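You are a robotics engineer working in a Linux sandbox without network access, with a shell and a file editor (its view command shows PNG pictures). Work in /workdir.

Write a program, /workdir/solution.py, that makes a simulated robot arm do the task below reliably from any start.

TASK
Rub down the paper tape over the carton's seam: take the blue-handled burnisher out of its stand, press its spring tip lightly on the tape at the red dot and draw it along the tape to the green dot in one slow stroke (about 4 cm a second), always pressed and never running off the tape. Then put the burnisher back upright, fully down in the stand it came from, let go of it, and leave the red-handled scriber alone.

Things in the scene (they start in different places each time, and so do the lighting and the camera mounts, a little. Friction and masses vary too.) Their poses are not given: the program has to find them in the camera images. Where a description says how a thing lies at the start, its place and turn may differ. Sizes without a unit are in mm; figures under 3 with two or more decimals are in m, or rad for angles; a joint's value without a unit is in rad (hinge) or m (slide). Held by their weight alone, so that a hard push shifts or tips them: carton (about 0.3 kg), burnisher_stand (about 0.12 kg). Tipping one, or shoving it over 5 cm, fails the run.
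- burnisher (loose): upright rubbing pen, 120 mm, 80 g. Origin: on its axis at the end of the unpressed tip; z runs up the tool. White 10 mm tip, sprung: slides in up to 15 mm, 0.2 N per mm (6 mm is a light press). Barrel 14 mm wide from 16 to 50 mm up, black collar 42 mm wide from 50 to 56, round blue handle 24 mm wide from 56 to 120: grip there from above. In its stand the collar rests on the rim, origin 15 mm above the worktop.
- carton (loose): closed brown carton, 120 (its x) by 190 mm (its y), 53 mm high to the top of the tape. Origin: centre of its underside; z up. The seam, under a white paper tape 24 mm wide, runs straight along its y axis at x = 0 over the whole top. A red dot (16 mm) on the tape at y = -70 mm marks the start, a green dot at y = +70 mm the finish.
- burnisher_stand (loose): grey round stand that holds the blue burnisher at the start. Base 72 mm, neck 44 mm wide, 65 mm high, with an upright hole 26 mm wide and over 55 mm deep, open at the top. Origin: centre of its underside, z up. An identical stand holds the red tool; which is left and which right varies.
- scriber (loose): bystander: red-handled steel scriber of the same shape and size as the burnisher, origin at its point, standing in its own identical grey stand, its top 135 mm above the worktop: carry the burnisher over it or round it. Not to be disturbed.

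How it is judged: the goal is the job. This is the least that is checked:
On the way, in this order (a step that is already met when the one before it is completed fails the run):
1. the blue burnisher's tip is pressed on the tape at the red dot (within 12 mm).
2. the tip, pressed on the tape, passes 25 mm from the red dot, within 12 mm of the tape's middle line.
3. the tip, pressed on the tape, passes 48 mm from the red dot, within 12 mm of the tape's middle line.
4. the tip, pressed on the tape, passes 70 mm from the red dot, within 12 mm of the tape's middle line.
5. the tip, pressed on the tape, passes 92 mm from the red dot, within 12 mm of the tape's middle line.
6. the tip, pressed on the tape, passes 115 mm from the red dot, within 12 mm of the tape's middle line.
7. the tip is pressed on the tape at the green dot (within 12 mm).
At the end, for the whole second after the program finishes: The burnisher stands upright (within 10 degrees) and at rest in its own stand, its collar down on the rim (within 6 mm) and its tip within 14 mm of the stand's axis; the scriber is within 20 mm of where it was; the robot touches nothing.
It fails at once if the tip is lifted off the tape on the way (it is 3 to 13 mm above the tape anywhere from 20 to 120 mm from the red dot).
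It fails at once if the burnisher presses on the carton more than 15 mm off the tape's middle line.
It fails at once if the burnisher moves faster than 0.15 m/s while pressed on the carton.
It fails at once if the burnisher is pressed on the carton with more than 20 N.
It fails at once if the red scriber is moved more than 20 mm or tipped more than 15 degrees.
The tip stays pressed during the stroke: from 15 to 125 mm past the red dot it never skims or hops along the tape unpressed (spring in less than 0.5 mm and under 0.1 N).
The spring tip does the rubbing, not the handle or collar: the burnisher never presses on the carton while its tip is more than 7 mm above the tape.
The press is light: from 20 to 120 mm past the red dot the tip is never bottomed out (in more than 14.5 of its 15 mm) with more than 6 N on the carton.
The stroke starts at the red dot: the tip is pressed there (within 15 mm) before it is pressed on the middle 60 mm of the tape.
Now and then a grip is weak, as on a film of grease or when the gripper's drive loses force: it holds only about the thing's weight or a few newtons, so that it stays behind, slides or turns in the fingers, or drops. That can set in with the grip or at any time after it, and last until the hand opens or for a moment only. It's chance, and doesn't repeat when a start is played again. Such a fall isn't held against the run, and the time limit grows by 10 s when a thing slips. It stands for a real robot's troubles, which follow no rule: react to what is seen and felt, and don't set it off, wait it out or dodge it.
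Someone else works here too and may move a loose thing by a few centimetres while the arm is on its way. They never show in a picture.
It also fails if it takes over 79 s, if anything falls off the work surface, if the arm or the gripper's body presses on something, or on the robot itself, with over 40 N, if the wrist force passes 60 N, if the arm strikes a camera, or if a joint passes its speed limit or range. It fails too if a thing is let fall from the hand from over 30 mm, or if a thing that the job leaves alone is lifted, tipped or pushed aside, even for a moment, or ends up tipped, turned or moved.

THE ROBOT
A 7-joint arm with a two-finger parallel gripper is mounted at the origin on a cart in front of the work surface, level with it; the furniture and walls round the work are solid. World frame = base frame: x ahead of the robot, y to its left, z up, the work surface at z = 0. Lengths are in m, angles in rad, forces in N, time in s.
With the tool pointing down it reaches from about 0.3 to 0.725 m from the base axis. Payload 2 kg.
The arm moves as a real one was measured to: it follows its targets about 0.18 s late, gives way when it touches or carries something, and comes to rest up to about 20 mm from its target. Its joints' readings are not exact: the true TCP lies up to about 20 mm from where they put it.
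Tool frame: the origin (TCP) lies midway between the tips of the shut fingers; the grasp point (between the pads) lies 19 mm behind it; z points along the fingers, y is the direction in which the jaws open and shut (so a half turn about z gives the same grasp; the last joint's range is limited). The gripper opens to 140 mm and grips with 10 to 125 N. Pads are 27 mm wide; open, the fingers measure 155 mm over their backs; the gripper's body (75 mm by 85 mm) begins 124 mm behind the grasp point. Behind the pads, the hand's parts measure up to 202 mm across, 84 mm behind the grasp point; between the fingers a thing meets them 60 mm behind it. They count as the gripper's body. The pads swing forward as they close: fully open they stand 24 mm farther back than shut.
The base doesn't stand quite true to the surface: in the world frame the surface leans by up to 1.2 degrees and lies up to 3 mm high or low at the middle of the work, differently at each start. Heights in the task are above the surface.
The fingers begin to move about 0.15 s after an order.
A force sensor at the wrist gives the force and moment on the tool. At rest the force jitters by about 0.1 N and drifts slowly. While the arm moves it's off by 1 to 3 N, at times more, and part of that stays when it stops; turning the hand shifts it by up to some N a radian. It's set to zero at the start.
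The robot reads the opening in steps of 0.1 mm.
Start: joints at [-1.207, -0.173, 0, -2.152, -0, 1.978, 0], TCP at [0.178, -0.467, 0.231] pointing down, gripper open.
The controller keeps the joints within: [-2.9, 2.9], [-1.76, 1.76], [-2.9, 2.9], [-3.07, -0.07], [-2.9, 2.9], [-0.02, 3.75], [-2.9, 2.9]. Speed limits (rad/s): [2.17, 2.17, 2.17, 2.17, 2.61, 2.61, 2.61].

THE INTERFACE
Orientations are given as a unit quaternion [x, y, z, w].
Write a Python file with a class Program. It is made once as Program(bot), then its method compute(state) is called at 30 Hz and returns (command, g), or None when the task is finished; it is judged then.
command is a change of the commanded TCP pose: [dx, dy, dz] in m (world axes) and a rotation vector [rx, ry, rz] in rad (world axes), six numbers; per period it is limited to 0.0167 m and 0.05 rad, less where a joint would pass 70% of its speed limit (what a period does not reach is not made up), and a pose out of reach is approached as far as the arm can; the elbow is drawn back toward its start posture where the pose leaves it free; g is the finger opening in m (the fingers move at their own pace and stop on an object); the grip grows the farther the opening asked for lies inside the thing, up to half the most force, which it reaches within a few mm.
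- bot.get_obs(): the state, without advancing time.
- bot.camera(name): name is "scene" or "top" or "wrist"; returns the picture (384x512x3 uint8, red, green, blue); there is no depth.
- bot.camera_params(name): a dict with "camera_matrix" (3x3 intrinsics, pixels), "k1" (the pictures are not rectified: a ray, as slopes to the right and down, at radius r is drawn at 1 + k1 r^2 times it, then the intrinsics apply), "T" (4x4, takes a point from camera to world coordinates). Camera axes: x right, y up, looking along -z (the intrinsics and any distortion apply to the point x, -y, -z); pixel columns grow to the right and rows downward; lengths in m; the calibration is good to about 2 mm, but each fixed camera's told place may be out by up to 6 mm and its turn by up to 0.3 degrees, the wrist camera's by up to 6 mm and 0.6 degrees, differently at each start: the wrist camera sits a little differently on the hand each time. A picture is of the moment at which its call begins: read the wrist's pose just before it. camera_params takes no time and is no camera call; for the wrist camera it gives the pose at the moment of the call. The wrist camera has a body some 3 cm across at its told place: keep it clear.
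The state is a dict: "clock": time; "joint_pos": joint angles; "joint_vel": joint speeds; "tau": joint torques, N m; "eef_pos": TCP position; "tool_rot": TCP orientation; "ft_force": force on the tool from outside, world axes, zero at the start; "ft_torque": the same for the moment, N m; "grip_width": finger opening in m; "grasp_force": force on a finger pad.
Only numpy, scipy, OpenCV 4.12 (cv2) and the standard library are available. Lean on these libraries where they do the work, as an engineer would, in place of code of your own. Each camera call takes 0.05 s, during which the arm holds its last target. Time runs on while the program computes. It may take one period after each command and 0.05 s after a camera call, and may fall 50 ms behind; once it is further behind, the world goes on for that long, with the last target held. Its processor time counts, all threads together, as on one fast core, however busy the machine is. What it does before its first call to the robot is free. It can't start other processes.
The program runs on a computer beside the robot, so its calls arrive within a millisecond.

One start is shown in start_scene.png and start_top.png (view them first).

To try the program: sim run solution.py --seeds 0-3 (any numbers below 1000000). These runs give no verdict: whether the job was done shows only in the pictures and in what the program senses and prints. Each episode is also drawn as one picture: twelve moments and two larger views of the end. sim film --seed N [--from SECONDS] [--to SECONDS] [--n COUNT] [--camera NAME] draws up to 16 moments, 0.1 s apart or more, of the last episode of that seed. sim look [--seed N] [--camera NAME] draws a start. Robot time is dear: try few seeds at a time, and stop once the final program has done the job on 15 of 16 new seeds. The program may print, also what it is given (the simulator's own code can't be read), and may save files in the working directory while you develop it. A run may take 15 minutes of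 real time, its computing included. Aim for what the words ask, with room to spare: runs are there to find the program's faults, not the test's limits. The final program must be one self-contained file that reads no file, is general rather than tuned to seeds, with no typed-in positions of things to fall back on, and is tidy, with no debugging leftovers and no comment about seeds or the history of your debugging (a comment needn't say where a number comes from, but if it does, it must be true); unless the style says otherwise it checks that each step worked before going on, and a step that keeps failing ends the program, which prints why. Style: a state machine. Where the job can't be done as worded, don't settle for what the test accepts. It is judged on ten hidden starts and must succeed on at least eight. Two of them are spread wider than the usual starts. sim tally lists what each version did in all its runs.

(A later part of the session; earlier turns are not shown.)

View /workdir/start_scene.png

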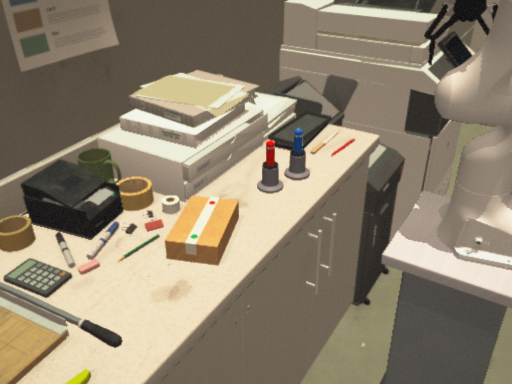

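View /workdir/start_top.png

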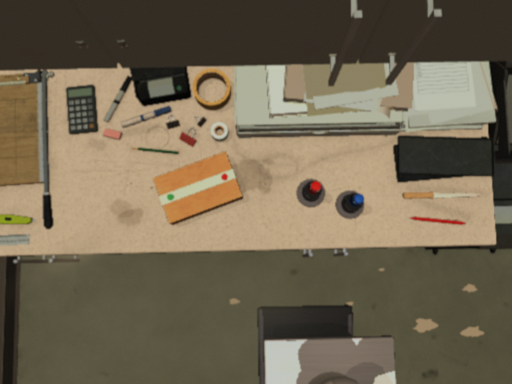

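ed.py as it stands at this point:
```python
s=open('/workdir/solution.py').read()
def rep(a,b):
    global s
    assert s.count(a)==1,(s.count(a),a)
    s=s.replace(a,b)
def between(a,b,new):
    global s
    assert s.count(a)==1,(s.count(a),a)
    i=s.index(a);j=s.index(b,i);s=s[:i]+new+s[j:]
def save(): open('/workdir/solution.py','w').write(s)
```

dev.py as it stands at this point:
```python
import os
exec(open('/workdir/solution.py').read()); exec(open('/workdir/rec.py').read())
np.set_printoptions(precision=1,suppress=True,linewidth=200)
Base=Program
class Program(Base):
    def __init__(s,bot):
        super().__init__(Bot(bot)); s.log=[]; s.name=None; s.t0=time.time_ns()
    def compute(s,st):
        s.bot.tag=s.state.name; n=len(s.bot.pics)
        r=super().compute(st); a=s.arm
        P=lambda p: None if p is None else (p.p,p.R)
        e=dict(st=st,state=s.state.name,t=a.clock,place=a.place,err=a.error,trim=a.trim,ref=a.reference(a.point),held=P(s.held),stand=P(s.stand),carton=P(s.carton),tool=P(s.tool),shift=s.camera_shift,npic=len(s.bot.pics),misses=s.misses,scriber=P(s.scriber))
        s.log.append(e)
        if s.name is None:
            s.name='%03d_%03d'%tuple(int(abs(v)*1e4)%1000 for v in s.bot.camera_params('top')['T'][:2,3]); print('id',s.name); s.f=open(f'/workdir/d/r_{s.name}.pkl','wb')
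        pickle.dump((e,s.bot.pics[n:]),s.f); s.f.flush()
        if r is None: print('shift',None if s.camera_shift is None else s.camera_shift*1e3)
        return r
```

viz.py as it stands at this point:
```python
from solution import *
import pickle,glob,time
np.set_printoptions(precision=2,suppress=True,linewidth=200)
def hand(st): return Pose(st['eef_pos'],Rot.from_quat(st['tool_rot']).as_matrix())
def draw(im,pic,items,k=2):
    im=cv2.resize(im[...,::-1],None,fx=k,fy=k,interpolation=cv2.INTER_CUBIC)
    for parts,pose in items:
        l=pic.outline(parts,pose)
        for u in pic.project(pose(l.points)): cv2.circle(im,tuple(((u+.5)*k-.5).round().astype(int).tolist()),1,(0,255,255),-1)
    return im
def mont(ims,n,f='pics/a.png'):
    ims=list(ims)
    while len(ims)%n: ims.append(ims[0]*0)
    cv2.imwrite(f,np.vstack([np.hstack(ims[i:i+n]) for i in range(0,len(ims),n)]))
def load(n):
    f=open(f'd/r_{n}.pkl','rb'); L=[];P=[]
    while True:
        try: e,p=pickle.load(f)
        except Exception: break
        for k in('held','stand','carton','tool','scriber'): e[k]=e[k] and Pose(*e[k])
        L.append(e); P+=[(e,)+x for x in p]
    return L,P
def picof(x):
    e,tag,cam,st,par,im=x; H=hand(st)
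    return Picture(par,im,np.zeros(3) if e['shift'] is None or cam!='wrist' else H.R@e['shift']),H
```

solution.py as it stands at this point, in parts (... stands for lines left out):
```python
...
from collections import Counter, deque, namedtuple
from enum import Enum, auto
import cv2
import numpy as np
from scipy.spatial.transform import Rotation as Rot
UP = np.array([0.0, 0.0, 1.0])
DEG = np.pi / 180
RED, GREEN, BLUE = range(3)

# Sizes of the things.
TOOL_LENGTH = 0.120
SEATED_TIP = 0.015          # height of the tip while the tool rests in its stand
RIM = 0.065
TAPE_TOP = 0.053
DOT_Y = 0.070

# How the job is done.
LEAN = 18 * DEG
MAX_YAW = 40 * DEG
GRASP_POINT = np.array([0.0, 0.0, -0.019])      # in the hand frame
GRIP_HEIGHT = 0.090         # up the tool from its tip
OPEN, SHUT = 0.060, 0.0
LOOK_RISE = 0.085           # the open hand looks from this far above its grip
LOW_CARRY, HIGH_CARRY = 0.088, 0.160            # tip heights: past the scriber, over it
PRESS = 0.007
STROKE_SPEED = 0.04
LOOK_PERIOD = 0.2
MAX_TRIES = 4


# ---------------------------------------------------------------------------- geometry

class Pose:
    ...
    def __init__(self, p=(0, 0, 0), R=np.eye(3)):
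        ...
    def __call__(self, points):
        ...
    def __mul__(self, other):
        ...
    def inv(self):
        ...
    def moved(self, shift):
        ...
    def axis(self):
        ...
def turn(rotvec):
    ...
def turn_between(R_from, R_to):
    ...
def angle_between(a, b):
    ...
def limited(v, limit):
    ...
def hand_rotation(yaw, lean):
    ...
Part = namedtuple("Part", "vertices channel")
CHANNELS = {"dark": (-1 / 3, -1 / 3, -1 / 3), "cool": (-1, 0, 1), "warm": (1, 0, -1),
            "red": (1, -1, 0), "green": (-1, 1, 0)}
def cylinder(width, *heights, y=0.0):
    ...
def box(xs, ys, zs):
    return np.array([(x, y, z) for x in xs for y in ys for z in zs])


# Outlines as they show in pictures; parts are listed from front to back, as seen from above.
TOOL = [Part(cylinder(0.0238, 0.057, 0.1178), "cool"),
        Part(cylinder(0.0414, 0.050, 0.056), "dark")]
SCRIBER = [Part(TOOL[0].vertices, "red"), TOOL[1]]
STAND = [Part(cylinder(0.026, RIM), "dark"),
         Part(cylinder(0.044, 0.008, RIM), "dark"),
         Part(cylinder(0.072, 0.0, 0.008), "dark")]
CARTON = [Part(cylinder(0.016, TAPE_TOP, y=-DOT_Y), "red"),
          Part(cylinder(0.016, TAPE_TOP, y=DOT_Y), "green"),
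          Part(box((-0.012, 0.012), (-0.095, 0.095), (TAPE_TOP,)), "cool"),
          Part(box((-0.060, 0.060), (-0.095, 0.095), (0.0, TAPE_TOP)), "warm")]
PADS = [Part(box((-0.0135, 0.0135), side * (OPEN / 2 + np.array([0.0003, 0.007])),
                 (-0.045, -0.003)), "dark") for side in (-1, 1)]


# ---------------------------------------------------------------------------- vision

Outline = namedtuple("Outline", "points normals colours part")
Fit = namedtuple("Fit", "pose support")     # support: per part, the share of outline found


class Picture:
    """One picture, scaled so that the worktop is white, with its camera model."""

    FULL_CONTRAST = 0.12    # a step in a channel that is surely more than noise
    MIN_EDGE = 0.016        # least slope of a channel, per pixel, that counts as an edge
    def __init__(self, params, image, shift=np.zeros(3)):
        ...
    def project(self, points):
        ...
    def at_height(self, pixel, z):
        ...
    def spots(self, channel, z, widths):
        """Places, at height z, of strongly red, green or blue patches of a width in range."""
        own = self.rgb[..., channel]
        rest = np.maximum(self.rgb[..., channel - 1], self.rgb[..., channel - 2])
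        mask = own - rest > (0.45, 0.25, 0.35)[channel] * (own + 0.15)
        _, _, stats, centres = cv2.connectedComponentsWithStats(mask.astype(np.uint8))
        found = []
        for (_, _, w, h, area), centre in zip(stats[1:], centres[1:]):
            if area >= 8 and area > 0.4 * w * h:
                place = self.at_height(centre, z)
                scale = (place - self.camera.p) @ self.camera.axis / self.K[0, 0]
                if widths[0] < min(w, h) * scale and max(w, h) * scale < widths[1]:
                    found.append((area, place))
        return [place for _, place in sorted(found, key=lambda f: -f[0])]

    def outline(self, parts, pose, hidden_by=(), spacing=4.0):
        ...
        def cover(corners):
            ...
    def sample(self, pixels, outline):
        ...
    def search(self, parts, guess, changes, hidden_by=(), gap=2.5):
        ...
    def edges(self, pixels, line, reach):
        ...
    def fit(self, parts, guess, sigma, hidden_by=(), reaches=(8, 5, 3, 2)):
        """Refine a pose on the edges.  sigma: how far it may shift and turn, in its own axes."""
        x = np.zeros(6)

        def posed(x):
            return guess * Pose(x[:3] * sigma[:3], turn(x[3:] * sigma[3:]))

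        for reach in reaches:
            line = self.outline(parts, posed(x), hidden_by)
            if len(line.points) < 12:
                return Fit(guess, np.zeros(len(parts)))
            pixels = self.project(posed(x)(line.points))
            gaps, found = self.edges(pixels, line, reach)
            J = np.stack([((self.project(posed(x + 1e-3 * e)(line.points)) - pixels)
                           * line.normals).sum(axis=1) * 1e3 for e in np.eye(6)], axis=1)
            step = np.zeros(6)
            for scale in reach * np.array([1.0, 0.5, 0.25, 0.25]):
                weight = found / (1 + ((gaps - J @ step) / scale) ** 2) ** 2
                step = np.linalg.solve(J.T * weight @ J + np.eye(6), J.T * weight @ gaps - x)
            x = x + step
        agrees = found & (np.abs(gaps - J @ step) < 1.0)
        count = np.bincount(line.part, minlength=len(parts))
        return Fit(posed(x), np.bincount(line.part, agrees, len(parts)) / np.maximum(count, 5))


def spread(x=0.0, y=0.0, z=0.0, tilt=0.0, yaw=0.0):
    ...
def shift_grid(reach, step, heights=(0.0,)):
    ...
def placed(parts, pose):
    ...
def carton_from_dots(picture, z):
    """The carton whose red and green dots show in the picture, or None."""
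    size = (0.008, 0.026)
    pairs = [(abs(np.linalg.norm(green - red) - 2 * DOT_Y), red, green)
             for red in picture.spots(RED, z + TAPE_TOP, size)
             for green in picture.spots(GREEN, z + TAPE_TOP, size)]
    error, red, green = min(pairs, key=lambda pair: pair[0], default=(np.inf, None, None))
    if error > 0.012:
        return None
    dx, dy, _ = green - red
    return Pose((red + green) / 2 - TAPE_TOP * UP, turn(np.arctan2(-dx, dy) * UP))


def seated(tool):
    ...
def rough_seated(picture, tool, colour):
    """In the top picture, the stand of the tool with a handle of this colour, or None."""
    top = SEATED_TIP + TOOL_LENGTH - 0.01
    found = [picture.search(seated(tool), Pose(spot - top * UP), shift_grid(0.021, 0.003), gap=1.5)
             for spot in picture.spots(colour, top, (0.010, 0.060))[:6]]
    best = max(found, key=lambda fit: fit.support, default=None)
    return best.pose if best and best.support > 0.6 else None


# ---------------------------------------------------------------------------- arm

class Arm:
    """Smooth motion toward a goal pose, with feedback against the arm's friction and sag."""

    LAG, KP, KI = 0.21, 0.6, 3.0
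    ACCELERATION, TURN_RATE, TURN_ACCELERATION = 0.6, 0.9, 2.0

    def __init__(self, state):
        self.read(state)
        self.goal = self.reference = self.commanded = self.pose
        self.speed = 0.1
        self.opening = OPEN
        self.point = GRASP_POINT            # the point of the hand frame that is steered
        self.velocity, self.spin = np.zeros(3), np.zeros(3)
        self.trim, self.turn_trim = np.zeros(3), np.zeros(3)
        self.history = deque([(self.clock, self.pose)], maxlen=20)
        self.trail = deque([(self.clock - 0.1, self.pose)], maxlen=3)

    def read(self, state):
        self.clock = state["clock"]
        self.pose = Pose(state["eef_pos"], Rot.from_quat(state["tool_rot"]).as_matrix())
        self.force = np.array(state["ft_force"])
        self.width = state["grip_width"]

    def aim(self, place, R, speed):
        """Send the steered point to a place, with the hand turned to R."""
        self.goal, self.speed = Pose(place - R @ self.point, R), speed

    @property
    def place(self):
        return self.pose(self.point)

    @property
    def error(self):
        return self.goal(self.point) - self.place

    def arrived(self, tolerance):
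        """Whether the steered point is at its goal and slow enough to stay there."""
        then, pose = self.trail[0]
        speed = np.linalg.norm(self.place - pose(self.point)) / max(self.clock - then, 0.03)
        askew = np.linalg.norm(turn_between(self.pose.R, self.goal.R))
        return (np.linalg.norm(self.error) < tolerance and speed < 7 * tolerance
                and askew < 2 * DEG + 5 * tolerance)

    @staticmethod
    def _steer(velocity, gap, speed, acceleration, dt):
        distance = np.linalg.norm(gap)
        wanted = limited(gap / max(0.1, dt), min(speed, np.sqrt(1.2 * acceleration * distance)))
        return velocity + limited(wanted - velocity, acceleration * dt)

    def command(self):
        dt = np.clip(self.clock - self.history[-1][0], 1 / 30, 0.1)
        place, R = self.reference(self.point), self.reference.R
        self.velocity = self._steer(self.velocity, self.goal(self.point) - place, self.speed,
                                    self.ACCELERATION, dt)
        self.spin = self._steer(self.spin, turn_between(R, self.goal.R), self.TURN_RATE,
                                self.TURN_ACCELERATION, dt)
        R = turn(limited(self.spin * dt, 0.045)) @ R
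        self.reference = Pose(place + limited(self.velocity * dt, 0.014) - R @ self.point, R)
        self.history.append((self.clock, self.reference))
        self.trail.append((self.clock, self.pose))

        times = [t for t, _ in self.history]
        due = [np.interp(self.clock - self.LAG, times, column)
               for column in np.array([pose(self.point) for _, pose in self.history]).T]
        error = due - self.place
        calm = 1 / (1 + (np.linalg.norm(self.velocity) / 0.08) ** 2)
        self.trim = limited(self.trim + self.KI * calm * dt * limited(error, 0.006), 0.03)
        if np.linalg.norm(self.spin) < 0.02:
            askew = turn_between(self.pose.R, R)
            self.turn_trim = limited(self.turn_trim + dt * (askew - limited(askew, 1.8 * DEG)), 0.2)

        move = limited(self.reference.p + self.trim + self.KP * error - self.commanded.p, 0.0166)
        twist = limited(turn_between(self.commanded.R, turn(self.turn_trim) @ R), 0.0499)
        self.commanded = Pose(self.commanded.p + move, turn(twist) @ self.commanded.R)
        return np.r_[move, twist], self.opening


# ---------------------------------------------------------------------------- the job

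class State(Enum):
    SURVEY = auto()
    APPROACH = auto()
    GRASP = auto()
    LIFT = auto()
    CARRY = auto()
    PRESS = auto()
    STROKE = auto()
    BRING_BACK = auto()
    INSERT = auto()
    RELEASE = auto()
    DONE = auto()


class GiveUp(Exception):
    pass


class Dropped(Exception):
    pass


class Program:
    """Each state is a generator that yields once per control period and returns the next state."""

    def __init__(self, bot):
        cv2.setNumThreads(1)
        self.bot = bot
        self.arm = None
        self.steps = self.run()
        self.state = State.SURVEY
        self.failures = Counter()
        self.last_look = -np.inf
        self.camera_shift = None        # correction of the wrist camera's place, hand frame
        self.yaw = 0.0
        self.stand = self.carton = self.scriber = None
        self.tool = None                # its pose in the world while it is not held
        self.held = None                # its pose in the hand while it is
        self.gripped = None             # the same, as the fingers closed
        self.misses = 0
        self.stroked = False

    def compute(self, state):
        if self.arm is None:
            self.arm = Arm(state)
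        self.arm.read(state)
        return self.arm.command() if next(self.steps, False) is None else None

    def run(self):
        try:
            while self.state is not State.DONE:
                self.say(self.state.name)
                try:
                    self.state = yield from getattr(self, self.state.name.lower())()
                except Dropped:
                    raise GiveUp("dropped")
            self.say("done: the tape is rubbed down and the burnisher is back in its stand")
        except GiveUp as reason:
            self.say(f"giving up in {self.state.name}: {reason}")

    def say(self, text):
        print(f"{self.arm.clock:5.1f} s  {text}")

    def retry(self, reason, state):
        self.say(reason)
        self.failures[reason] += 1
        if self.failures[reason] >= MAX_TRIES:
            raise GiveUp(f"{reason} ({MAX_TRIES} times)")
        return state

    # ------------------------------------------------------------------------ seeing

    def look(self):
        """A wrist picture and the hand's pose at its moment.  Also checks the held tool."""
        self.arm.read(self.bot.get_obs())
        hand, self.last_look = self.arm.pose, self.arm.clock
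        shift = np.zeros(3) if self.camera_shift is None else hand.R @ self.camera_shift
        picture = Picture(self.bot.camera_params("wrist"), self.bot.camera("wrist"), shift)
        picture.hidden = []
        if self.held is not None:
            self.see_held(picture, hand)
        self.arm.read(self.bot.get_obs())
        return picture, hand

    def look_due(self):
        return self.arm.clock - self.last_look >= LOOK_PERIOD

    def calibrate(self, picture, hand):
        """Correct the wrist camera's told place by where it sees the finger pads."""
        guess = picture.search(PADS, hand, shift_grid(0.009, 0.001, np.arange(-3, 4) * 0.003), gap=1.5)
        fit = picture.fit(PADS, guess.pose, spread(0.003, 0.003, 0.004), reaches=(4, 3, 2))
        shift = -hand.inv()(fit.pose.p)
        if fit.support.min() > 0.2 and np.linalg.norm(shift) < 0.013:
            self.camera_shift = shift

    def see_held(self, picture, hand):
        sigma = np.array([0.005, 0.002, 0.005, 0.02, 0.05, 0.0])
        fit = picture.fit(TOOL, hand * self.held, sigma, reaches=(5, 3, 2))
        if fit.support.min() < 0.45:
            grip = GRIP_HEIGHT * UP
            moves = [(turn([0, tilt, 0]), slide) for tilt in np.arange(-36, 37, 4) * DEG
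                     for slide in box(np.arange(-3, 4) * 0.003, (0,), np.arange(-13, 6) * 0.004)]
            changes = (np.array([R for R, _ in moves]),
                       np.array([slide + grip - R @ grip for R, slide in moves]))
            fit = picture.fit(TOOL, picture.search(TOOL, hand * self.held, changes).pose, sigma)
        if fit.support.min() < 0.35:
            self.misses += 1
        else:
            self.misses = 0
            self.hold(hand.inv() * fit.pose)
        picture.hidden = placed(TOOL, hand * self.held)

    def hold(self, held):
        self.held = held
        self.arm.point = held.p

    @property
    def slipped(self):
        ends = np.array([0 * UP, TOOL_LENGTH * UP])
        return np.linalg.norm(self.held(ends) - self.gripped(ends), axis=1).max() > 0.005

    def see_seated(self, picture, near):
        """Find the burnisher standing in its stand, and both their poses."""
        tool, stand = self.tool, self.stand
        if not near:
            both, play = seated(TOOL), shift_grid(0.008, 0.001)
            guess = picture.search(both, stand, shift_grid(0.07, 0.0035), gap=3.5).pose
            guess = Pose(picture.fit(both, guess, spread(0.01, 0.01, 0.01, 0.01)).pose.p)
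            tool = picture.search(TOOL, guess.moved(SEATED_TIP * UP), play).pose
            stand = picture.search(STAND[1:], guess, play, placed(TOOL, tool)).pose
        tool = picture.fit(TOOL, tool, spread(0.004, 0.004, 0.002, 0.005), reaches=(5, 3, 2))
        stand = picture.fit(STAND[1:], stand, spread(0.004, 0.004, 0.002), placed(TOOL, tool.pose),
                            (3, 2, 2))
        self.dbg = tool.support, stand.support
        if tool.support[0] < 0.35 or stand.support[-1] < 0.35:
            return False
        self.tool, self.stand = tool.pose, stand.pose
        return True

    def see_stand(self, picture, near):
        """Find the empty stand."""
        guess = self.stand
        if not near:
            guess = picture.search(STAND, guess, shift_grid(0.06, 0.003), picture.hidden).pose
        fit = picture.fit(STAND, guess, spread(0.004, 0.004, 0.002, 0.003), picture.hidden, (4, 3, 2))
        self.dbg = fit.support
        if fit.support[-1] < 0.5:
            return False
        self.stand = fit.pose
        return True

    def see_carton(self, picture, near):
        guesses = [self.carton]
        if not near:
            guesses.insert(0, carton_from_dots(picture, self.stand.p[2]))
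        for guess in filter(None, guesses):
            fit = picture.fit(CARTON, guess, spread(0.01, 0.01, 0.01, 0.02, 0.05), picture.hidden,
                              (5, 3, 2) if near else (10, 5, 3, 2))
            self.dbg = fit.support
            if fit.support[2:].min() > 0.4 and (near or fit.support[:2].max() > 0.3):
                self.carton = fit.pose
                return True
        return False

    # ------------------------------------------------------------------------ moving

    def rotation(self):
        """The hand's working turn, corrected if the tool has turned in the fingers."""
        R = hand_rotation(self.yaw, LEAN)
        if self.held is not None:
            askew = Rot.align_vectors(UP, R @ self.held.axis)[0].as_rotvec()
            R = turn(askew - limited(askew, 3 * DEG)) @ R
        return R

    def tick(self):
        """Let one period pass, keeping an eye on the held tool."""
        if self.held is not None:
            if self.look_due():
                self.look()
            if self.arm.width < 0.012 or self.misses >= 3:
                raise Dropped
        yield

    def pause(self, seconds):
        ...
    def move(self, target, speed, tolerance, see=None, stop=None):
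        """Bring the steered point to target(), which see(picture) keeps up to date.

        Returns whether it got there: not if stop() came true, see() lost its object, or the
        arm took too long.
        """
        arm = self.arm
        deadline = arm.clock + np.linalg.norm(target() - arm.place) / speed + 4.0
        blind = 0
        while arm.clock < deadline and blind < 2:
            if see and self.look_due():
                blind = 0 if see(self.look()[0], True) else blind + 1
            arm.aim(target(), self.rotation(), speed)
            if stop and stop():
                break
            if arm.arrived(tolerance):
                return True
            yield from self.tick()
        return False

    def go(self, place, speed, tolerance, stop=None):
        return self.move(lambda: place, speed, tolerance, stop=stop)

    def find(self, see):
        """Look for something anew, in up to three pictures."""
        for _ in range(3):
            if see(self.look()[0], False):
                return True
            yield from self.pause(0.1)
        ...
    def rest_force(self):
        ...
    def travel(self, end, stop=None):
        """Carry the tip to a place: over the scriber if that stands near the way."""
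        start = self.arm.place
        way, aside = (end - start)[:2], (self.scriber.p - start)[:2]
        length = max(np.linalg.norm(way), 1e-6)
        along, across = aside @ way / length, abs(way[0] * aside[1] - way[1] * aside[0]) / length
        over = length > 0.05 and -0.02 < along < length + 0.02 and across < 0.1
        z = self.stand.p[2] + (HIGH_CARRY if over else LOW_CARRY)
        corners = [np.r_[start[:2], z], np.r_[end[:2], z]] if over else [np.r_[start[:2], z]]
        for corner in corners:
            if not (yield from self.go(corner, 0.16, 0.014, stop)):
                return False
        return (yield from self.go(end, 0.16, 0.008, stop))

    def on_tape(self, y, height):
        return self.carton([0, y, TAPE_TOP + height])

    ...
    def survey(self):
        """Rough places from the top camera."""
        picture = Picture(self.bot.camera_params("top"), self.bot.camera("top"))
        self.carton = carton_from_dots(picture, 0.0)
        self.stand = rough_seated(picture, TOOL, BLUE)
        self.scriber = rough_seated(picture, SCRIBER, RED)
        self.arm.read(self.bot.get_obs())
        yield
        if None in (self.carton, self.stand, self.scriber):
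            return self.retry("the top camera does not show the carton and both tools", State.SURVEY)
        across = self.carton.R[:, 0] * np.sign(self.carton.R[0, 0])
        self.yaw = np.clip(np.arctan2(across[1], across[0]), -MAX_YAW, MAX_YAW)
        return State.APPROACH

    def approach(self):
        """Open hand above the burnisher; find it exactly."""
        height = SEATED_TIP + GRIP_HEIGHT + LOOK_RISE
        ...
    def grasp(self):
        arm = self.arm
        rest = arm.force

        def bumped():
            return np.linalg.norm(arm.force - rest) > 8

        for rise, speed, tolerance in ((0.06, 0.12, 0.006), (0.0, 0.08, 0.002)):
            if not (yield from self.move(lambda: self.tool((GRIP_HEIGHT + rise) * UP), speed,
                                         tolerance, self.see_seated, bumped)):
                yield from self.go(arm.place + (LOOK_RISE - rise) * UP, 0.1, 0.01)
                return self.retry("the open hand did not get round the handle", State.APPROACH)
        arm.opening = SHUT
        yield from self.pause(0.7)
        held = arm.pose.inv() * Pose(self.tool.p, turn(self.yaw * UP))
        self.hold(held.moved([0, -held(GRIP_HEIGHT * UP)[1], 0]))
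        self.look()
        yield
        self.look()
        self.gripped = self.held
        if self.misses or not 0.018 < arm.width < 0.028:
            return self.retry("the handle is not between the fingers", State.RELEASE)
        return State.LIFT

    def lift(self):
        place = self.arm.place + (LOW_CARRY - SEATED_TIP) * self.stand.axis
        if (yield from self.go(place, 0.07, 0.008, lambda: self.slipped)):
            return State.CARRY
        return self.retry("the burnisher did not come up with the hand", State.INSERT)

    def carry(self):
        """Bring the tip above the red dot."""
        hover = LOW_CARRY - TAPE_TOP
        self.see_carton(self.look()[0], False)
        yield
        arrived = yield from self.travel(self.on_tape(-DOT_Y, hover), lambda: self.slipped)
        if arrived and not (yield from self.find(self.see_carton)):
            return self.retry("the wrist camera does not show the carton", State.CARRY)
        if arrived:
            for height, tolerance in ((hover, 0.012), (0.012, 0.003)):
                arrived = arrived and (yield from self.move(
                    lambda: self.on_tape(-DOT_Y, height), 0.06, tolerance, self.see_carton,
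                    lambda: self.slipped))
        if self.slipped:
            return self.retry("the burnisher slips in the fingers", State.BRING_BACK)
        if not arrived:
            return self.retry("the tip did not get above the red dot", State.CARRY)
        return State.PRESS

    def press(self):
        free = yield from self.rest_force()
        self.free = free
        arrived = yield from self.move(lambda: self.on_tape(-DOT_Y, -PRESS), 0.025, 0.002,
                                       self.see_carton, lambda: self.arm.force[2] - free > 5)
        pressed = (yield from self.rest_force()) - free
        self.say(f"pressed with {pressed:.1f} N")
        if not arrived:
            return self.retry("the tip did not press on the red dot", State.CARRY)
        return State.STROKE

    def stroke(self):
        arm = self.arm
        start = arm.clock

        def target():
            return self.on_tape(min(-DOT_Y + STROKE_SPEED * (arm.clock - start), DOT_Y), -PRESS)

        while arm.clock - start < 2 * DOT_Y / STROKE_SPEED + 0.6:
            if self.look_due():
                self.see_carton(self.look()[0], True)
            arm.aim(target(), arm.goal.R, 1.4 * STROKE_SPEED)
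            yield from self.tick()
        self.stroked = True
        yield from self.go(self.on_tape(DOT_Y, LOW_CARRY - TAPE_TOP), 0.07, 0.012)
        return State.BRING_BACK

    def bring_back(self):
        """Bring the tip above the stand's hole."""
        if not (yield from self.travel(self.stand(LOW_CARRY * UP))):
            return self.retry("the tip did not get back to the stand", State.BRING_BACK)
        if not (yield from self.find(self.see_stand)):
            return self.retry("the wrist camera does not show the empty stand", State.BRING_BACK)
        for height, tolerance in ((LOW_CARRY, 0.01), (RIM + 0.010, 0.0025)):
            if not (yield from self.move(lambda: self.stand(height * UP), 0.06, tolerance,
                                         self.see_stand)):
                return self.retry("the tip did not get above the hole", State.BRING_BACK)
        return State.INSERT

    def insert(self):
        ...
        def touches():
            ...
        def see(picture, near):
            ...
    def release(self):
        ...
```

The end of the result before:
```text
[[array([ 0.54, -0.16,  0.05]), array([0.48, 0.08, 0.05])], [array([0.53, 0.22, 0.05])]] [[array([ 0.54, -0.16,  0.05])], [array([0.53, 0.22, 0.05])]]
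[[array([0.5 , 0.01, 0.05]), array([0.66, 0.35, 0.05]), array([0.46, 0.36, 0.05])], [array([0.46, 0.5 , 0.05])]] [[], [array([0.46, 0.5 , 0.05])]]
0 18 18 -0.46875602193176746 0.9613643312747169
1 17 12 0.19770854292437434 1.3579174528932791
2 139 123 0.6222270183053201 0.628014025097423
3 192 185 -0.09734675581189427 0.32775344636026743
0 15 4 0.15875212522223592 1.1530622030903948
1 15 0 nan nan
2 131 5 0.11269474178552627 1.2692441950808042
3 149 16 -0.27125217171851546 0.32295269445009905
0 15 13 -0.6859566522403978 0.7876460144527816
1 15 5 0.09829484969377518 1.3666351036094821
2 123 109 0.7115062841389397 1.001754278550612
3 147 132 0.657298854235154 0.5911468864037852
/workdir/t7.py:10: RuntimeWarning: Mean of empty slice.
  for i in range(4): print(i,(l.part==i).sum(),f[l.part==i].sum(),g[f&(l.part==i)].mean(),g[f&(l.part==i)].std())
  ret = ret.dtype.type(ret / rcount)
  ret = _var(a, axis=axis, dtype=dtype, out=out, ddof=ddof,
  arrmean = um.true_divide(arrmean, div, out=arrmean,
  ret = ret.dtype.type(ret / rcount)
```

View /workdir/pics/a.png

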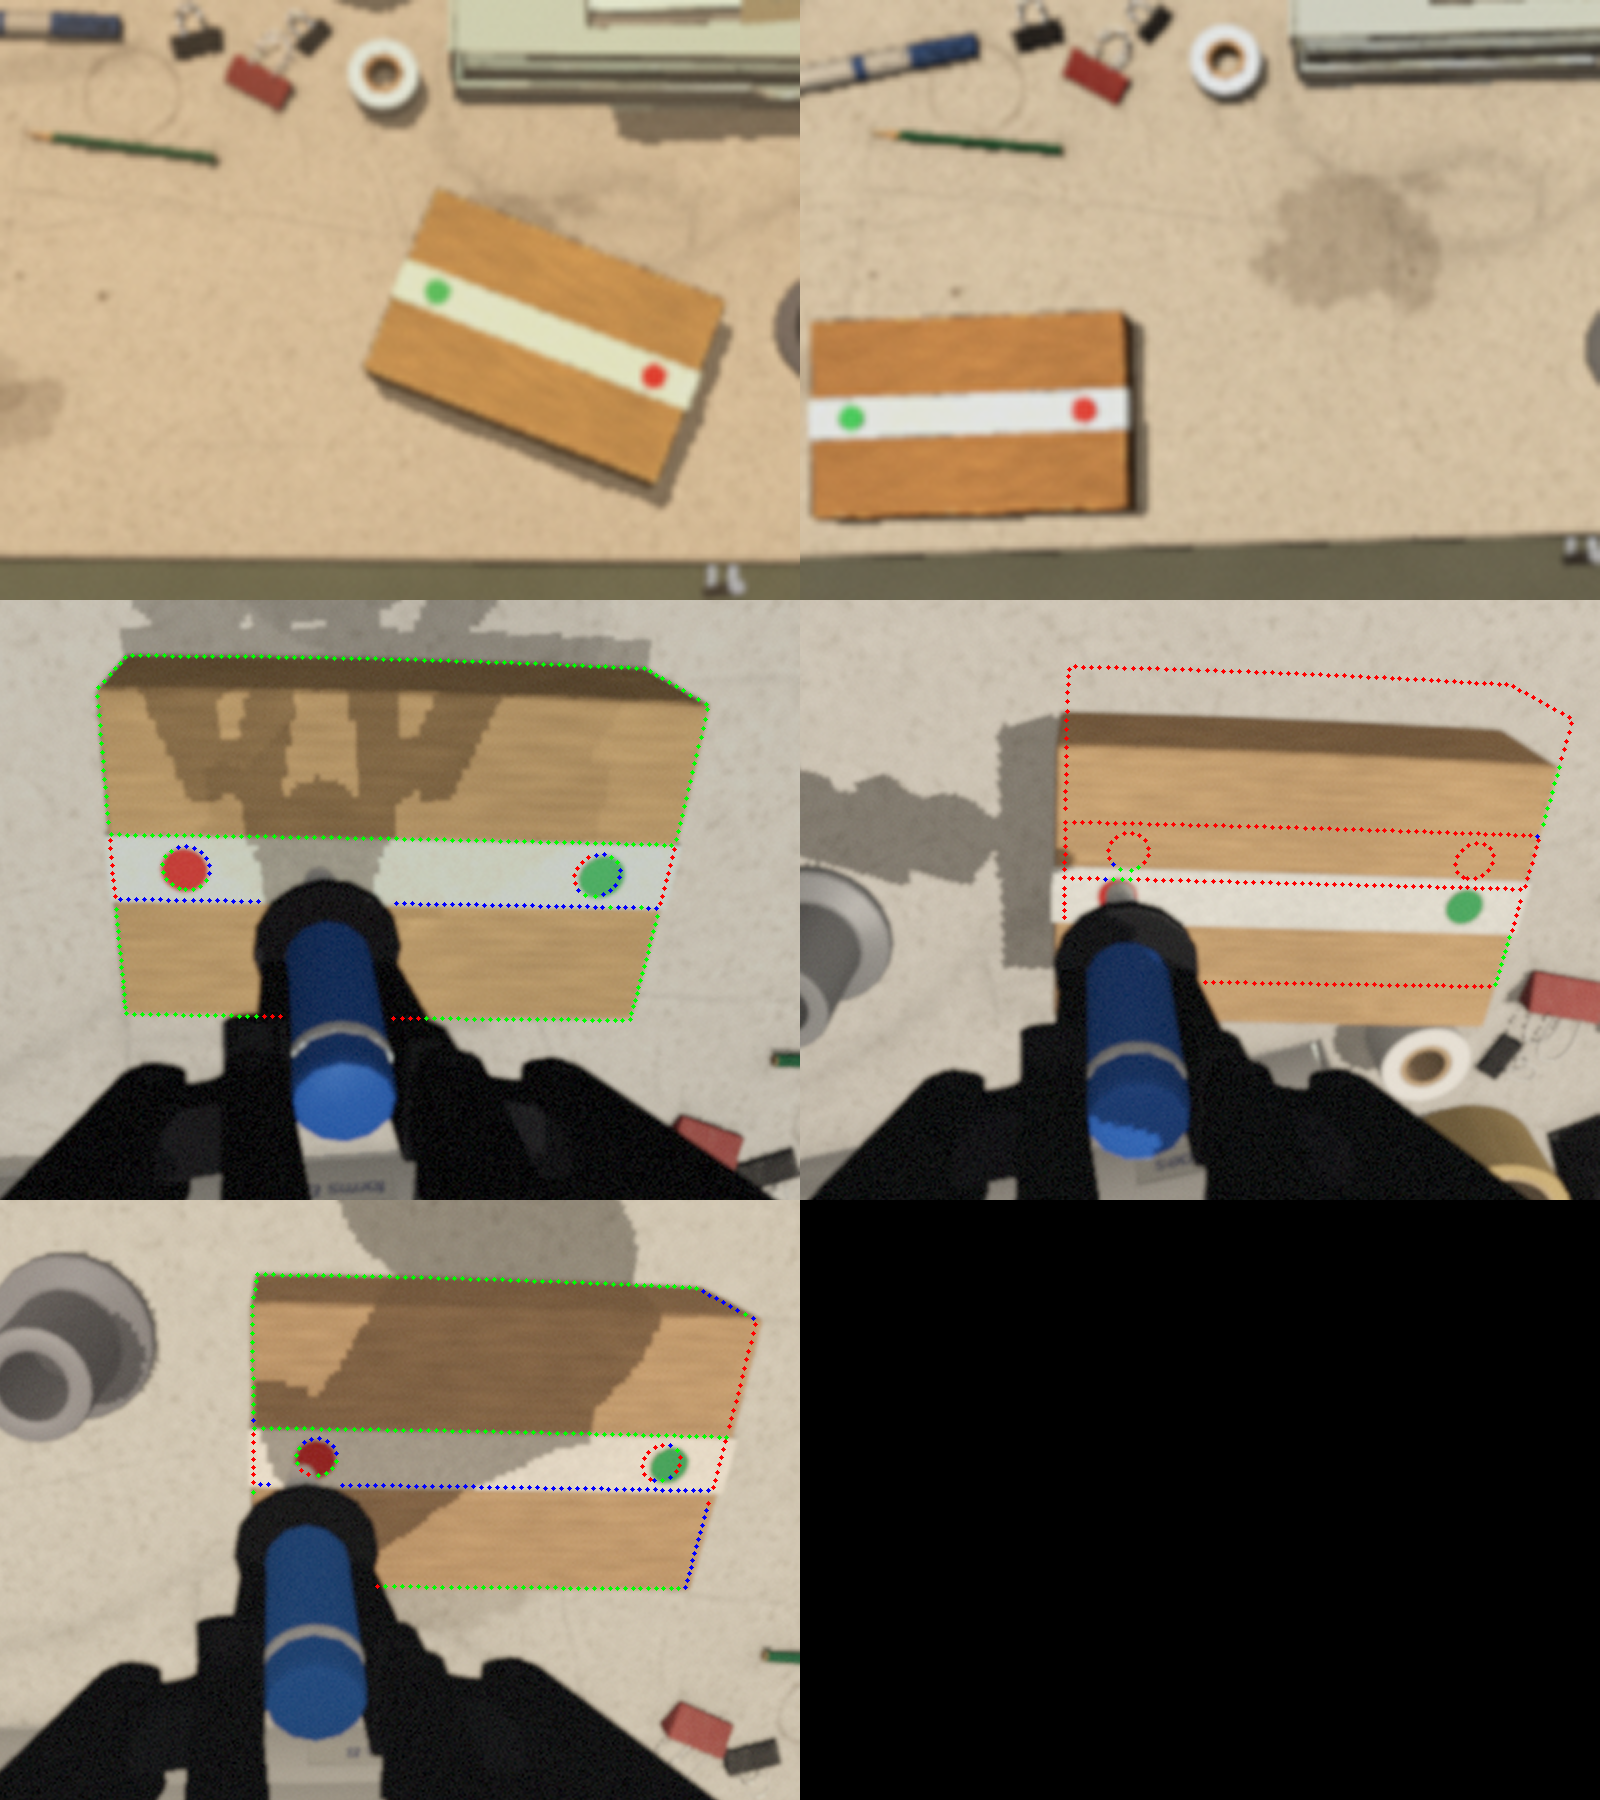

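```bash
cd /workdir; cat > t8.py <<'E'
from viz import *
R={f[4:-4]:load(f[4:-4]) for f in sorted(glob.glob('d/r_*'))}
X=[x for L,P in R.values() for x in [x for x in P if x[1]=='STROKE'][1:16:5]]
for h,hb,dz in((.053,.053,0),(.052,.052,0),(.051,.051,0),(.05,.05,0),(.05,.053,0),(.052,.052,.0005),(.051,.051,.0005),(.05,.05,.0005),(.049,.049,0)):
    C=[Part(cylinder(0.0157, TAPE_TOP+dz, y=-DOT_Y), "red"),Part(cylinder(0.0157, TAPE_TOP+dz, y=DOT_Y), "green"),Part(box((-0.012, 0.012), (-0.095, 0.095), (hb,TAPE_TOP)), "cool"),Part(box((-0.060, 0.060), (-0.095, 0.095), (0.0, h)), "warm")]
    o=[]
    for x in X:
        p,H=picof(x);e=x[0];hid=placed(TOOL,H*e['held']);f=p.fit(C,e['carton'],spread(.01,.01,.01,.02,.05),hid)
        l=p.outline(C,f.pose,hid);g,k=p.edges(p.project(f.pose(l.points)),l,2)
        o.append(np.r_[f.support,np.abs(g[k]).mean(),(f.pose.inv()(e['place'])-e['carton'].inv()(e['place']))*1e3,np.degrees(f.pose.axis[:2])])
    print(h,hb,dz,np.mean(o,0))
E
python3 t8.py
```

```text
0.053 0.053 0 [ 0.51  0.3   0.52  0.93  0.5   0.04 -0.01 -0.06 -1.66 -0.52]
0.052 0.052 0 [ 0.82  0.52  0.83  0.93  0.36  0.16 -0.03 -1.32 -1.46 -0.47]
0.051 0.051 0 [ 0.87  0.7   0.88  0.93  0.26  0.29 -0.05 -2.44 -1.3  -0.41]
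0.05 0.05 0 [ 0.79  0.7   0.89  0.92  0.29  0.44 -0.06 -3.44 -1.25 -0.41]
0.05 0.053 0 [ 0.85  0.78  0.86  0.89  0.39  1.17 -0.03 -3.53 -2.42 -0.17]
0.052 0.052 0.0005 [ 0.87  0.61  0.82  0.93  0.35  0.17 -0.02 -1.31 -1.47 -0.48]
0.051 0.051 0.0005 [ 0.85  0.71  0.88  0.93  0.26  0.29 -0.06 -2.43 -1.3  -0.41]
0.05 0.05 0.0005 [ 0.7   0.62  0.89  0.92  0.3   0.43 -0.06 -3.43 -1.26 -0.41]
0.049 0.049 0 [ 0.48  0.51  0.71  0.9   0.42  0.6  -0.06 -4.72 -1.13 -0.35]
```

```bash
cd /workdir; df -h . | tail -1; python3 - <<'E'
from ed import *
rep("(-0.095, 0.095), (0.0, TAPE_TOP)), \"warm\")]","(-0.095, 0.095), (0.0, 0.0507)), \"warm\")]")
rep('''SCRIBER = [''','''BARREL = cylinder(0.014, 0.0, 0.050)
SCRIBER = [''')
rep("if area >= 8 and","if area >= 4 and");rep("size = (0.008, 0.026)","size = (0.004, 0.026)")
rep('''np.bincount(line.part, agrees, len(parts)) / np.maximum(count, 5))''','''np.bincount(line.part, agrees, len(parts)) / np.maximum(count, 5), count)''') if 0 else None
rep("LEAN = 18 * DEG\nMAX_YAW = 40 * DEG","MIN_LEAN, MAX_LEAN = 8 * DEG, 18 * DEG\nMAX_YAW = 30 * DEG")
rep("hand_rotation(self.yaw, LEAN)","hand_rotation(self.yaw, self.lean)")
rep("        self.yaw = 0.0\n","        self.yaw = self.lean = 0.0\n")
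rep('''-MAX_YAW, MAX_YAW)
''','''-MAX_YAW, MAX_YAW)
        # Close to its base the arm cannot fold enough for the full lean.
        nearest = min(np.linalg.norm(place[:2]) for place in
                      (self.stand.p, self.on_tape(-DOT_Y, 0), self.on_tape(DOT_Y, 0)))
        self.lean = np.interp(nearest, (0.39, 0.46), (MIN_LEAN, MAX_LEAN))
''')
rep("LAG, KP, KI = 0.21, 0.6, 3.0","LAG, KP, KI = 0.24, 0.9, 3.0")
rep("ACCELERATION, TURN_RATE, TURN_ACCELERATION = 0.6, 0.9, 2.0","TURN_RATE, TURN_ACCELERATION = 0.9, 2.0")
rep('''self.speed,
                                    self.ACCELERATION, dt)''','''self.speed,
                                    max(0.2, 1.8 * self.speed, 2.5 * np.linalg.norm(self.velocity)), dt)''') if 0 else None
rep("self.ACCELERATION, dt)","self.acceleration, dt)")
rep("        self.speed = 0.1\n","        self.speed, self.acceleration = 0.1, BRISK\n")
rep("LOOK_PERIOD =","BRISK, GENTLE = 0.6, 0.25   # accelerations: far from things, and at work\nFIRM_GRIP = 30.0\nLOOK_PERIOD =")
rep('''        self.width = state["grip_width"]
''','''        self.width, self.grip_force = state["grip_width"], state["grasp_force"]
''')
rep("        picture.hidden = placed(TOOL, hand * self.held)\n","        picture.hidden = placed(TOOL, hand * self.held) + [(hand * self.held)(BARREL)]\n")
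between("    @property\n    def slipped","    def see_seated",'''    def slips(self):
        """Whether the grip feels weak, or the tool is not where it was gripped."""
        ends = np.array([0 * UP, TOOL_LENGTH * UP])
        moved = np.linalg.norm(self.held(ends) - self.gripped(ends), axis=1).max()
        return moved > 0.005 or self.arm.grip_force < FIRM_GRIP or self.misses >= 3

''')
between("    def see_carton","    # ------------------------------------------------------------------------ moving",'''    def carton_guesses(self, picture, near):
        if not near:
            yield carton_from_dots(picture, self.stand.p[2]) or self.carton
            _, shifts = shift_grid(0.056, 0.007)
            turns = turn(np.outer(np.arange(-12, 13, 4) * DEG, UP))
            changes = np.repeat(turns, len(shifts), axis=0), np.tile(shifts, (len(turns), 1))
            yield picture.search(CARTON, self.carton, changes, picture.hidden, gap=6).pose
        yield self.carton

    def see_carton(self, picture, near):
        for guess in self.carton_guesses(picture, near):
            fit = picture.fit(CARTON, guess, spread(0.01, 0.01, 0.01, 0.02, 0.05), picture.hidden,
                              (5, 3, 2) if near else (10, 8, 5, 3, 2))
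            dots = fit.support[:2][np.isfinite(fit.support[:2])]
            self.dbg = fit.support
            if fit.support[2:].min() > 0.5 and (dots.max() > 0.3 if len(dots) else near):
                self.carton = fit.pose
                return True
        return False

''')
rep('''        return Fit(posed(x), np.bincount(line.part, agrees, len(parts)) / np.maximum(count, 5))''',
'''        return Fit(posed(x), np.bincount(line.part, agrees, len(parts))
                   / np.where(count >= 8, count, np.nan))''')
rep('''Fit = namedtuple("Fit", "pose support")     # support: per part, the share of outline found''',
'''# support: the share of the outline that is borne out by the picture; NaN for a hidden part.
Fit = namedtuple("Fit", "pose support")''')
rep("        if fit.support.min() < 0.45:","        if not fit.support.min() > 0.45:")
rep('''        if fit.support.min() < 0.35:
            self.misses += 1
        else:
            self.misses = 0
            self.hold(hand.inv() * fit.pose)
''','''        if fit.support.min() > 0.35:
            self.misses = 0
            self.hold(hand.inv() * fit.pose)
        else:
            self.misses += 1
''')
rep("if tool.support[0] < 0.35 or stand.support[-1] < 0.35:","if not (tool.support[0] > 0.35 and stand.support[-1] > 0.35):")
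rep("if fit.support[-1] < 0.5:","if not fit.support[-1] > 0.5:")
rep(" or self.misses >= 3:\n                raise",":\n                raise")
between("        blind = 0\n","            arm.aim(target()",'''        while arm.clock < deadline:
            if see and self.look_due() and not see(self.look()[0], True):
                break
''')
rep("across < 0.1\n","across < 0.075\n")
s_=__import__('ed');s_.s=s_.s.replace("lambda: self.slipped","self.slips").replace("self.slipped","self.slips()")
rep('''        if first:
            offset''','''        self.arm.acceleration = GENTLE
        if first:
            offset''')
rep('''        if self.misses or not 0.018 < arm.width < 0.028:
            return self.retry("the handle is not between the fingers", State.RELEASE)
''','''        if self.misses or not 0.018 < arm.width < 0.028:
            return self.retry("the handle is not between the fingers", State.RELEASE)
        if arm.grip_force < FIRM_GRIP:
            return self.retry("the grip is weak", State.RELEASE)
''')
rep('''        place = self.arm.place + (LOW_CARRY - SEATED_TIP) * self.stand.axis
        if (yield from self.go(place, 0.07, 0.008, self.slips)):
            return State.CARRY
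        return self.retry("the burnisher did not come up with the hand", State.INSERT)
''','''        if (yield from self.go(self.stand(LOW_CARRY * UP), 0.06, 0.008, self.slips)):
            return State.CARRY
        in_hole = self.stand.inv()(self.arm.place)[2] < RIM
        return self.retry("the burnisher did not come up firmly with the hand",
                          State.INSERT if in_hole else State.BRING_BACK)
''')
rep('''        self.free = free
''','')
rep('''        if not arrived:
            return self.retry("the tip did not press on the red dot", State.CARRY)
''','''        if not (arrived and 0.4 < pressed < 2.8):
            return self.retry("the tip did not press lightly on the red dot", State.CARRY)
''')
save()
E
python3 - <<'E'
s=open('dev.py').read()
s=s.replace("        pickle.dump((e,","        if s.f.tell()>3e7: s.k=getattr(s,'k',0)+1; s.f=open(f'/workdir/d/more_{s.name}_{s.k}.pkl','wb')\n        pickle.dump((e,")
s=s.replace("print('id',s.name);","print('id',s.name); [os.remove('/workdir/d/'+f) for f in os.listdir('/workdir/d') if f.startswith('more_'+s.name)];")
open('dev.py','w').write(s)
s=open('viz.py').read()
s=s.replace("    f=open(f'd/r_{n}.pkl','rb'); L=[];P=[]","    F=[f'd/r_{n}.pkl']+sorted(glob.glob(f'd/more_{n}_*')); f=open(F.pop(0),'rb'); L=[];P=[]").replace("except Exception: break","except Exception:\n            if not F: break\n            f=open(F.pop(0),'rb'); continue")
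open('viz.py','w').write(s)
E
cat > cal.py <<'E'
exec(open('/workdir/dev.py').read())
Dev=Program
class Program(Dev):
    def press(s):
        free=yield from s.rest_force()
        for d in (4,8,11,13,15,17,19,21,23):
            yield from s.move(lambda:s.on_tape(-DOT_Y,-d/1e3),.01,.001,s.see_carton,lambda:s.arm.force[2]-free>6)
            f=(yield from s.rest_force())-free
            print(d,'%.1f %.2f'%(53-s.carton.inv()(s.arm.place)[2]*1e3,f))
            if f>4.5: break
        return State.DONE
E
OMP_NUM_THREADS=1 python3 t6.py | grep -E 'None|carton|fail [1-6]'; sim run cal.py --seeds 4-6 | grep -vE 'drawn|printed'
```

```text
/dev/vda        252G  3.0G   79G   4% /
    carton 9.2 fail 0 range [0. 0. 0.] sup [0.62 0.53 0.52 0.94] 0.019
    carton 7.6 fail 0 range [0. 0. 0.] sup [0.18 0.47 0.87 0.94] 0.018
    carton 11.1 fail 0 range [0. 0. 0.] sup [1.   0.6  0.65 0.99] 0.029
    carton 9.8 fail 0 range [0. 0. 0.] sup [0.75 0.56 0.83 0.96] 0.048
    carton 8.9 fail 0 range [0. 0. 0.] sup [0.65 0.73 0.89 0.99] 0.035
    carton 8.7 fail 0 range [0. 0. 0.] sup [0.62 0.53 0.87 0.99] 0.019
    carton 11.4 fail 0 range [0. 0. 0.] sup [0.81 0.53 0.72 0.97] 0.020
    carton 7.6 fail 0 range [0. 0. 0.] sup [1.   0.67 0.87 0.99] 0.020
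seed 4: ran (21.82 s, 0.05 s of it while the program computed)
  peaks (forces smoothed over 0.04 s; joint_speed as a share of its limit): {'wrist_N': 7.69, 'joint_speed': 0.38}
      0.0 s  SURVEY
    id 759_646
      0.1 s  APPROACH
      2.5 s  GRASP
      6.0 s  LIFT
      7.5 s  CARRY
     11.0 s  PRESS
    4 3.2 -0.06
    8 8.2 0.86
    11 10.7 1.10
    13 13.0 1.65
    15 14.7 2.12
    17 16.5 2.44
    19 18.9 2.91
    21 19.3 7.24
     20.5 s  done: the tape is rubbed down and the burnisher is back in its stand
    shift [ 1.3 -0.1 -3.5]
seed 5: ran (29.63 s, 0.05 s of it while the program computed)
  peaks (forces smoothed over 0.04 s; joint_speed as a share of its limit): {'wrist_N': 7.34, 'joint_speed': 0.3}
      0.0 s  SURVEY
    id 350_365
      0.1 s  APPROACH
      2.5 s  GRASP
      6.2 s  the grip is weak
      6.2 s  RELEASE
      8.2 s  GRASP
     10.4 s  LIFT
     11.9 s  CARRY
     15.3 s  PRESS
    4 3.8 -0.33
    8 8.2 0.96
    11 10.9 1.87
    13 13.1 2.09
    15 15.0 2.27
    17 16.5 2.26
    19 18.3 2.76
    21 20.7 3.30
    23 21.4 7.34
     28.3 s  done: the tape is rubbed down and the burnisher is back in its stand
    shift [ 4.   1.4 -0.2]
seed 6: ran (21.9 s)
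  peaks (forces smoothed over 0.04 s; joint_speed as a share of its limit): {'wrist_N': 7.76, 'joint_speed': 0.28}
      0.0 s  SURVEY
    id 619_366
      0.1 s  APPROACH
      2.7 s  GRASP
      6.7 s  LIFT
      8.2 s  CARRY
     11.3 s  PRESS
    4 3.6 -0.21
    8 8.0 0.53
    11 10.5 1.07
    13 13.0 1.49
    15 14.9 1.75
    17 16.7 1.98
    19 18.8 2.48
    21 21.4 3.79
    23 20.9 7.37
     20.6 s  done: the tape is rubbed down and the burnisher is back in its stand
    shift [-0.7  1.5  6.1]
3 run
```

```bash
cd /workdir; cat > t9.py <<'E'
from viz import *
R={f[4:-4]:load(f[4:-4]) for f in sorted(glob.glob('d/r_*'))}
for n,(L,P) in R.items():
    o=[]
    for x in P:
        e=x[0]
        if x[1] not in('CARRY','BRING_BACK') or not e['held'] or np.linalg.norm((e['place']-e['stand'].p)[:2])<.03: continue
        p,H=picof(x);hid=placed(TOOL,H*e['held']);c=L[-1]['carton'];s=e['stand']
        for _ in range(2):
            f=p.fit(CARTON,c,spread(.01,.01,.01,.02,.05),hid);g=p.fit(STAND,s,spread(.01,.01,.01,.02),hid);c,s=f.pose,g.pose
        u=p.project(s.p)
        if f.support[2:].min()>.7 and g.support[-1]>.8 and 60<u[0]<450: o.append([c.inv()(s.p)[2]*1e3,(s.p-c([0,-.07,0]))[2]*1e3,np.linalg.norm(s.p-c([0,-.07,0]))*1e3])
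    if o: print(n,len(o),np.median(o,0),np.std(o,0))
# depth scale from motion: fitted height of a fixed thing against camera height
for n,(L,P) in R.items():
    o=[]
    for x in P:
        e=x[0]
        if x[1]=='GRASP' and not e['held'] and e['t']<5:
            p,H=picof(x);t,s=e['tool'],e['stand']
            for _ in range(3): t=p.fit(TOOL,t,spread(.01,.01,.01,.003)).pose;s=p.fit(STAND[1:],s,spread(.01,.01,.01),placed(TOOL,t)).pose
            o.append([p.camera.p[2],t.p[2],s.p[2]])
    if len(o)>5: o=np.array(o);print(n,'%.3f %.3f'%tuple(np.polyfit(o[:,0],o[:,1:],1)[0]),(o[-1,1]-o[-1,2])*1e3)
E
python3 t9.py
```

```text
323_459 4 [  2.72   2.89 141.73] [0.44 0.29 0.15]
350_365 3 [ -1.28  -3.67 267.5 ] [2.88 1.09 0.19]
393_351 11 [  0.07  -2.49 150.7 ] [0.85 0.9  0.62]
466_488 5 [  4.52   7.09 266.85] [3.49 2.65 0.68]
586_573 7 [  1.58   2.31 333.2 ] [3.47 2.54 0.66]
619_366 11 [ -1.45   1.62 172.35] [1.9  0.56 0.18]
659_459 11 [  1.36   0.52 108.46] [0.42 0.31 0.12]
759_646 4 [ -2.61   0.27 216.44] [1.26 0.37 0.09]
802_632 9 [  1.51  -0.17 131.95] [1.18 1.12 0.36]
323_459 -0.090 -0.001 10.77492040131076
350_365 -0.046 0.006 13.826751374994835
393_351 -0.079 0.005 13.285014833816403
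429_688 -0.041 -0.010 14.54907312771453
466_488 -0.091 -0.011 13.0066133540995
586_573 -0.044 0.003 16.282124151964936
619_366 -0.033 0.011 15.066262223687366
659_459 -0.035 0.009 14.859165089933132
759_646 -0.036 0.017 15.07416734941225
802_632 -0.041 -0.006 14.970818085371512
```

```bash
cd /workdir; python3 - <<'E'
from ed import *
rep("DOT_Y = 0.070\n","DOT_Y = 0.070\nTAPE_SEEN_HIGH = 0.0045     # measured against the end stop of the tip's spring\n")
rep("TAPE_TOP + height])","TAPE_TOP - TAPE_SEEN_HIGH + height])")
rep("        hover = LOW_CARRY - TAPE_TOP\n","");
import ed; ed.s=ed.s.replace("LOW_CARRY - TAPE_TOP","HOVER").replace("hover","HOVER")
rep("PRESS = 0.007","HOVER = 0.040               # tip above the tape before and after the stroke\nPRESS = 0.007")
between("        arm = self.arm\n        start = arm.clock","    def bring_back",'''        arm = self.arm
        start = arm.clock
        depths, offsets = [], []
        while arm.clock - start < 2 * DOT_Y / STROKE_SPEED + 0.6:
            if self.look_due():
                picture, _ = self.look()
                if not self.see_carton(picture, True):
                    self.see_carton(picture, False)
            y = min(-DOT_Y + STROKE_SPEED * (arm.clock - start), DOT_Y)
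            arm.aim(self.on_tape(y, -PRESS), arm.goal.R, 1.4 * STROKE_SPEED)
            offset, y, height = (arm.place - self.on_tape(0, 0)) @ self.carton.R
            offsets.append(abs(offset))
            depths.append(-height)
            yield from self.tick()
        self.stroked = True
        self.say(f"stroke: spring in {min(depths) * 1e3:.1f} to {max(depths) * 1e3:.1f} mm, at most "
                 f"{max(offsets) * 1e3:.1f} mm off the middle, {abs(y - DOT_Y) * 1e3:.1f} mm from green")
        self.stroke_good = (min(depths) > 0.001 and max(depths) < 0.014 and max(offsets) < 0.010
                            and abs(y - DOT_Y) < 0.008)
        yield from self.go(self.on_tape(DOT_Y, HOVER), 0.06, 0.012)
        return State.BRING_BACK

''')
rep("        self.stroked = False\n","        self.stroked = self.stroke_good = False\n")
rep('''            self.say("done''','''            if not self.stroke_good:
                raise GiveUp("the burnisher is back in its stand, but the stroke was faulty")
            self.say("done''')
save()
E
cat > run.sh <<'E'
sim run ${2:-dev.py} --seeds $1 | grep -vE 's  [A-Z_]+$|drawn|printed' | sed 's/(forces smoothed.*limit)//'
E
sh run.sh 100-107
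```

```text
seed 100: ran (27.82 s)
  peaks : {'wrist_N': 3.73, 'joint_speed': 0.35}
    id 418_655
     12.7 s  pressed with 1.5 N
     16.8 s  stroke: spring in 5.9 to 7.8 mm, at most 1.7 mm off the middle, 1.6 mm from green
     24.3 s  tip in stand [ 2.4 -0.1 13.7]
     26.5 s  done: the tape is rubbed down and the burnisher is back in its stand
    shift [-3.8 -0.5  1.6]
seed 101: ran (32.89 s, 0.16 s of it while the program computed)
  peaks : {'wrist_N': 3.76, 'joint_speed': 0.3}
    id 121_819
      7.2 s  the burnisher did not come up firmly with the hand
      8.7 s  tip in stand [-1.7  0.8 16.4]
     19.0 s  pressed with 1.8 N
     23.1 s  stroke: spring in 5.6 to 7.9 mm, at most 2.0 mm off the middle, 2.0 mm from green
     29.4 s  tip in stand [ 1.3 -0.2 15.4]
     31.6 s  done: the tape is rubbed down and the burnisher is back in its stand
    shift [-2.9  0.4  3.8]
seed 102: ran (34.13 s)
  peaks : {'wrist_N': 3.29, 'joint_speed': 0.27}; upsets: ['carton was moved 26 mm at 15.0 s']
    id 634_381
      6.3 s  the burnisher did not come up firmly with the hand
      8.3 s  tip in stand [ 0.3 -0.6 13.9]
     19.4 s  pressed with 1.4 N
     23.6 s  stroke: spring in 6.3 to 8.0 mm, at most 2.5 mm off the middle, 2.0 mm from green
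     30.6 s  tip in stand [ 1.4  0.8 15.1]
     32.8 s  done: the tape is rubbed down and the burnisher is back in its stand
    shift [ 2.5 -0.6 -3.5]
seed 103: ran (34.6 s, 0.05 s of it while the program computed)
  peaks : {'wrist_N': 2.7, 'joint_speed': 0.31}; upsets: ['carton was moved 18 mm at 12.0 s']
    id 317_447
     16.4 s  pressed with 1.4 N
     20.5 s  stroke: spring in 5.6 to 7.8 mm, at most 2.4 mm off the middle, 1.7 mm from green
     31.1 s  tip in stand [-0.1 -0.  11.3]
     33.3 s  done: the tape is rubbed down and the burnisher is back in its stand
    shift [-2.9  2.7  0.8]
seed 104: ran (30.03 s)
  peaks : {'wrist_N': 2.87, 'joint_speed': 0.31}
    id 460_260
     14.9 s  pressed with 1.5 N
     19.1 s  stroke: spring in 6.1 to 8.1 mm, at most 2.8 mm off the middle, 1.0 mm from green
     26.5 s  tip in stand [ 0.9  0.8 14. ]
     28.7 s  done: the tape is rubbed down and the burnisher is back in its stand
    shift [-2.7 -1.3  2.4]
seed 105: ran (41.1 s, 0.05 s of it while the program computed)
  peaks : {'wrist_N': 2.66, 'joint_speed': 0.25}
    id 575_785
      6.6 s  the burnisher did not come up firmly with the hand
      8.9 s  tip in stand [-0.1 -0.8 11.5]
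     13.9 s  the burnisher did not come up firmly with the hand
     16.0 s  tip in stand [-0.5  0.7 14.4]
     22.1 s  the burnisher slips in the fingers
     25.8 s  tip in stand [-1.8  0.3 12.4]
     31.6 s  the burnisher did not come up firmly with the hand
     35.0 s  tip in stand [-1.3  0.8 12.1]
     39.8 s  the burnisher did not come up firmly with the hand
     39.8 s  giving up in LIFT: the burnisher did not come up firmly with the hand (4 times)
    shift [1.1 5.  3. ]
seed 106: ran (26.57 s, 0.1 s of it while the program computed)
  peaks : {'wrist_N': 1.88, 'joint_speed': 0.33}
    id 078_207
     12.2 s  pressed with 0.4 N
     16.3 s  stroke: spring in 5.8 to 8.3 mm, at most 1.7 mm off the middle, 2.3 mm from green
     23.1 s  tip in stand [ 0.4  0.3 11.2]
     25.3 s  done: the tape is rubbed down and the burnisher is back in its stand
    shift [0.5 0.1 2.5]
seed 107: ran (28.77 s)
  peaks : {'wrist_N': 2.09, 'joint_speed': 0.28}
    id 433_473
     13.4 s  pressed with 1.4 N
     17.5 s  stroke: spring in 5.3 to 8.6 mm, at most 2.2 mm off the middle, 0.8 mm from green
     25.2 s  tip in stand [ 0.1  0.5 11.5]
     27.5 s  done: the tape is rubbed down and the burnisher is back in its stand
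    shift [ 0.3  0.9 -0.6]
8 run
```

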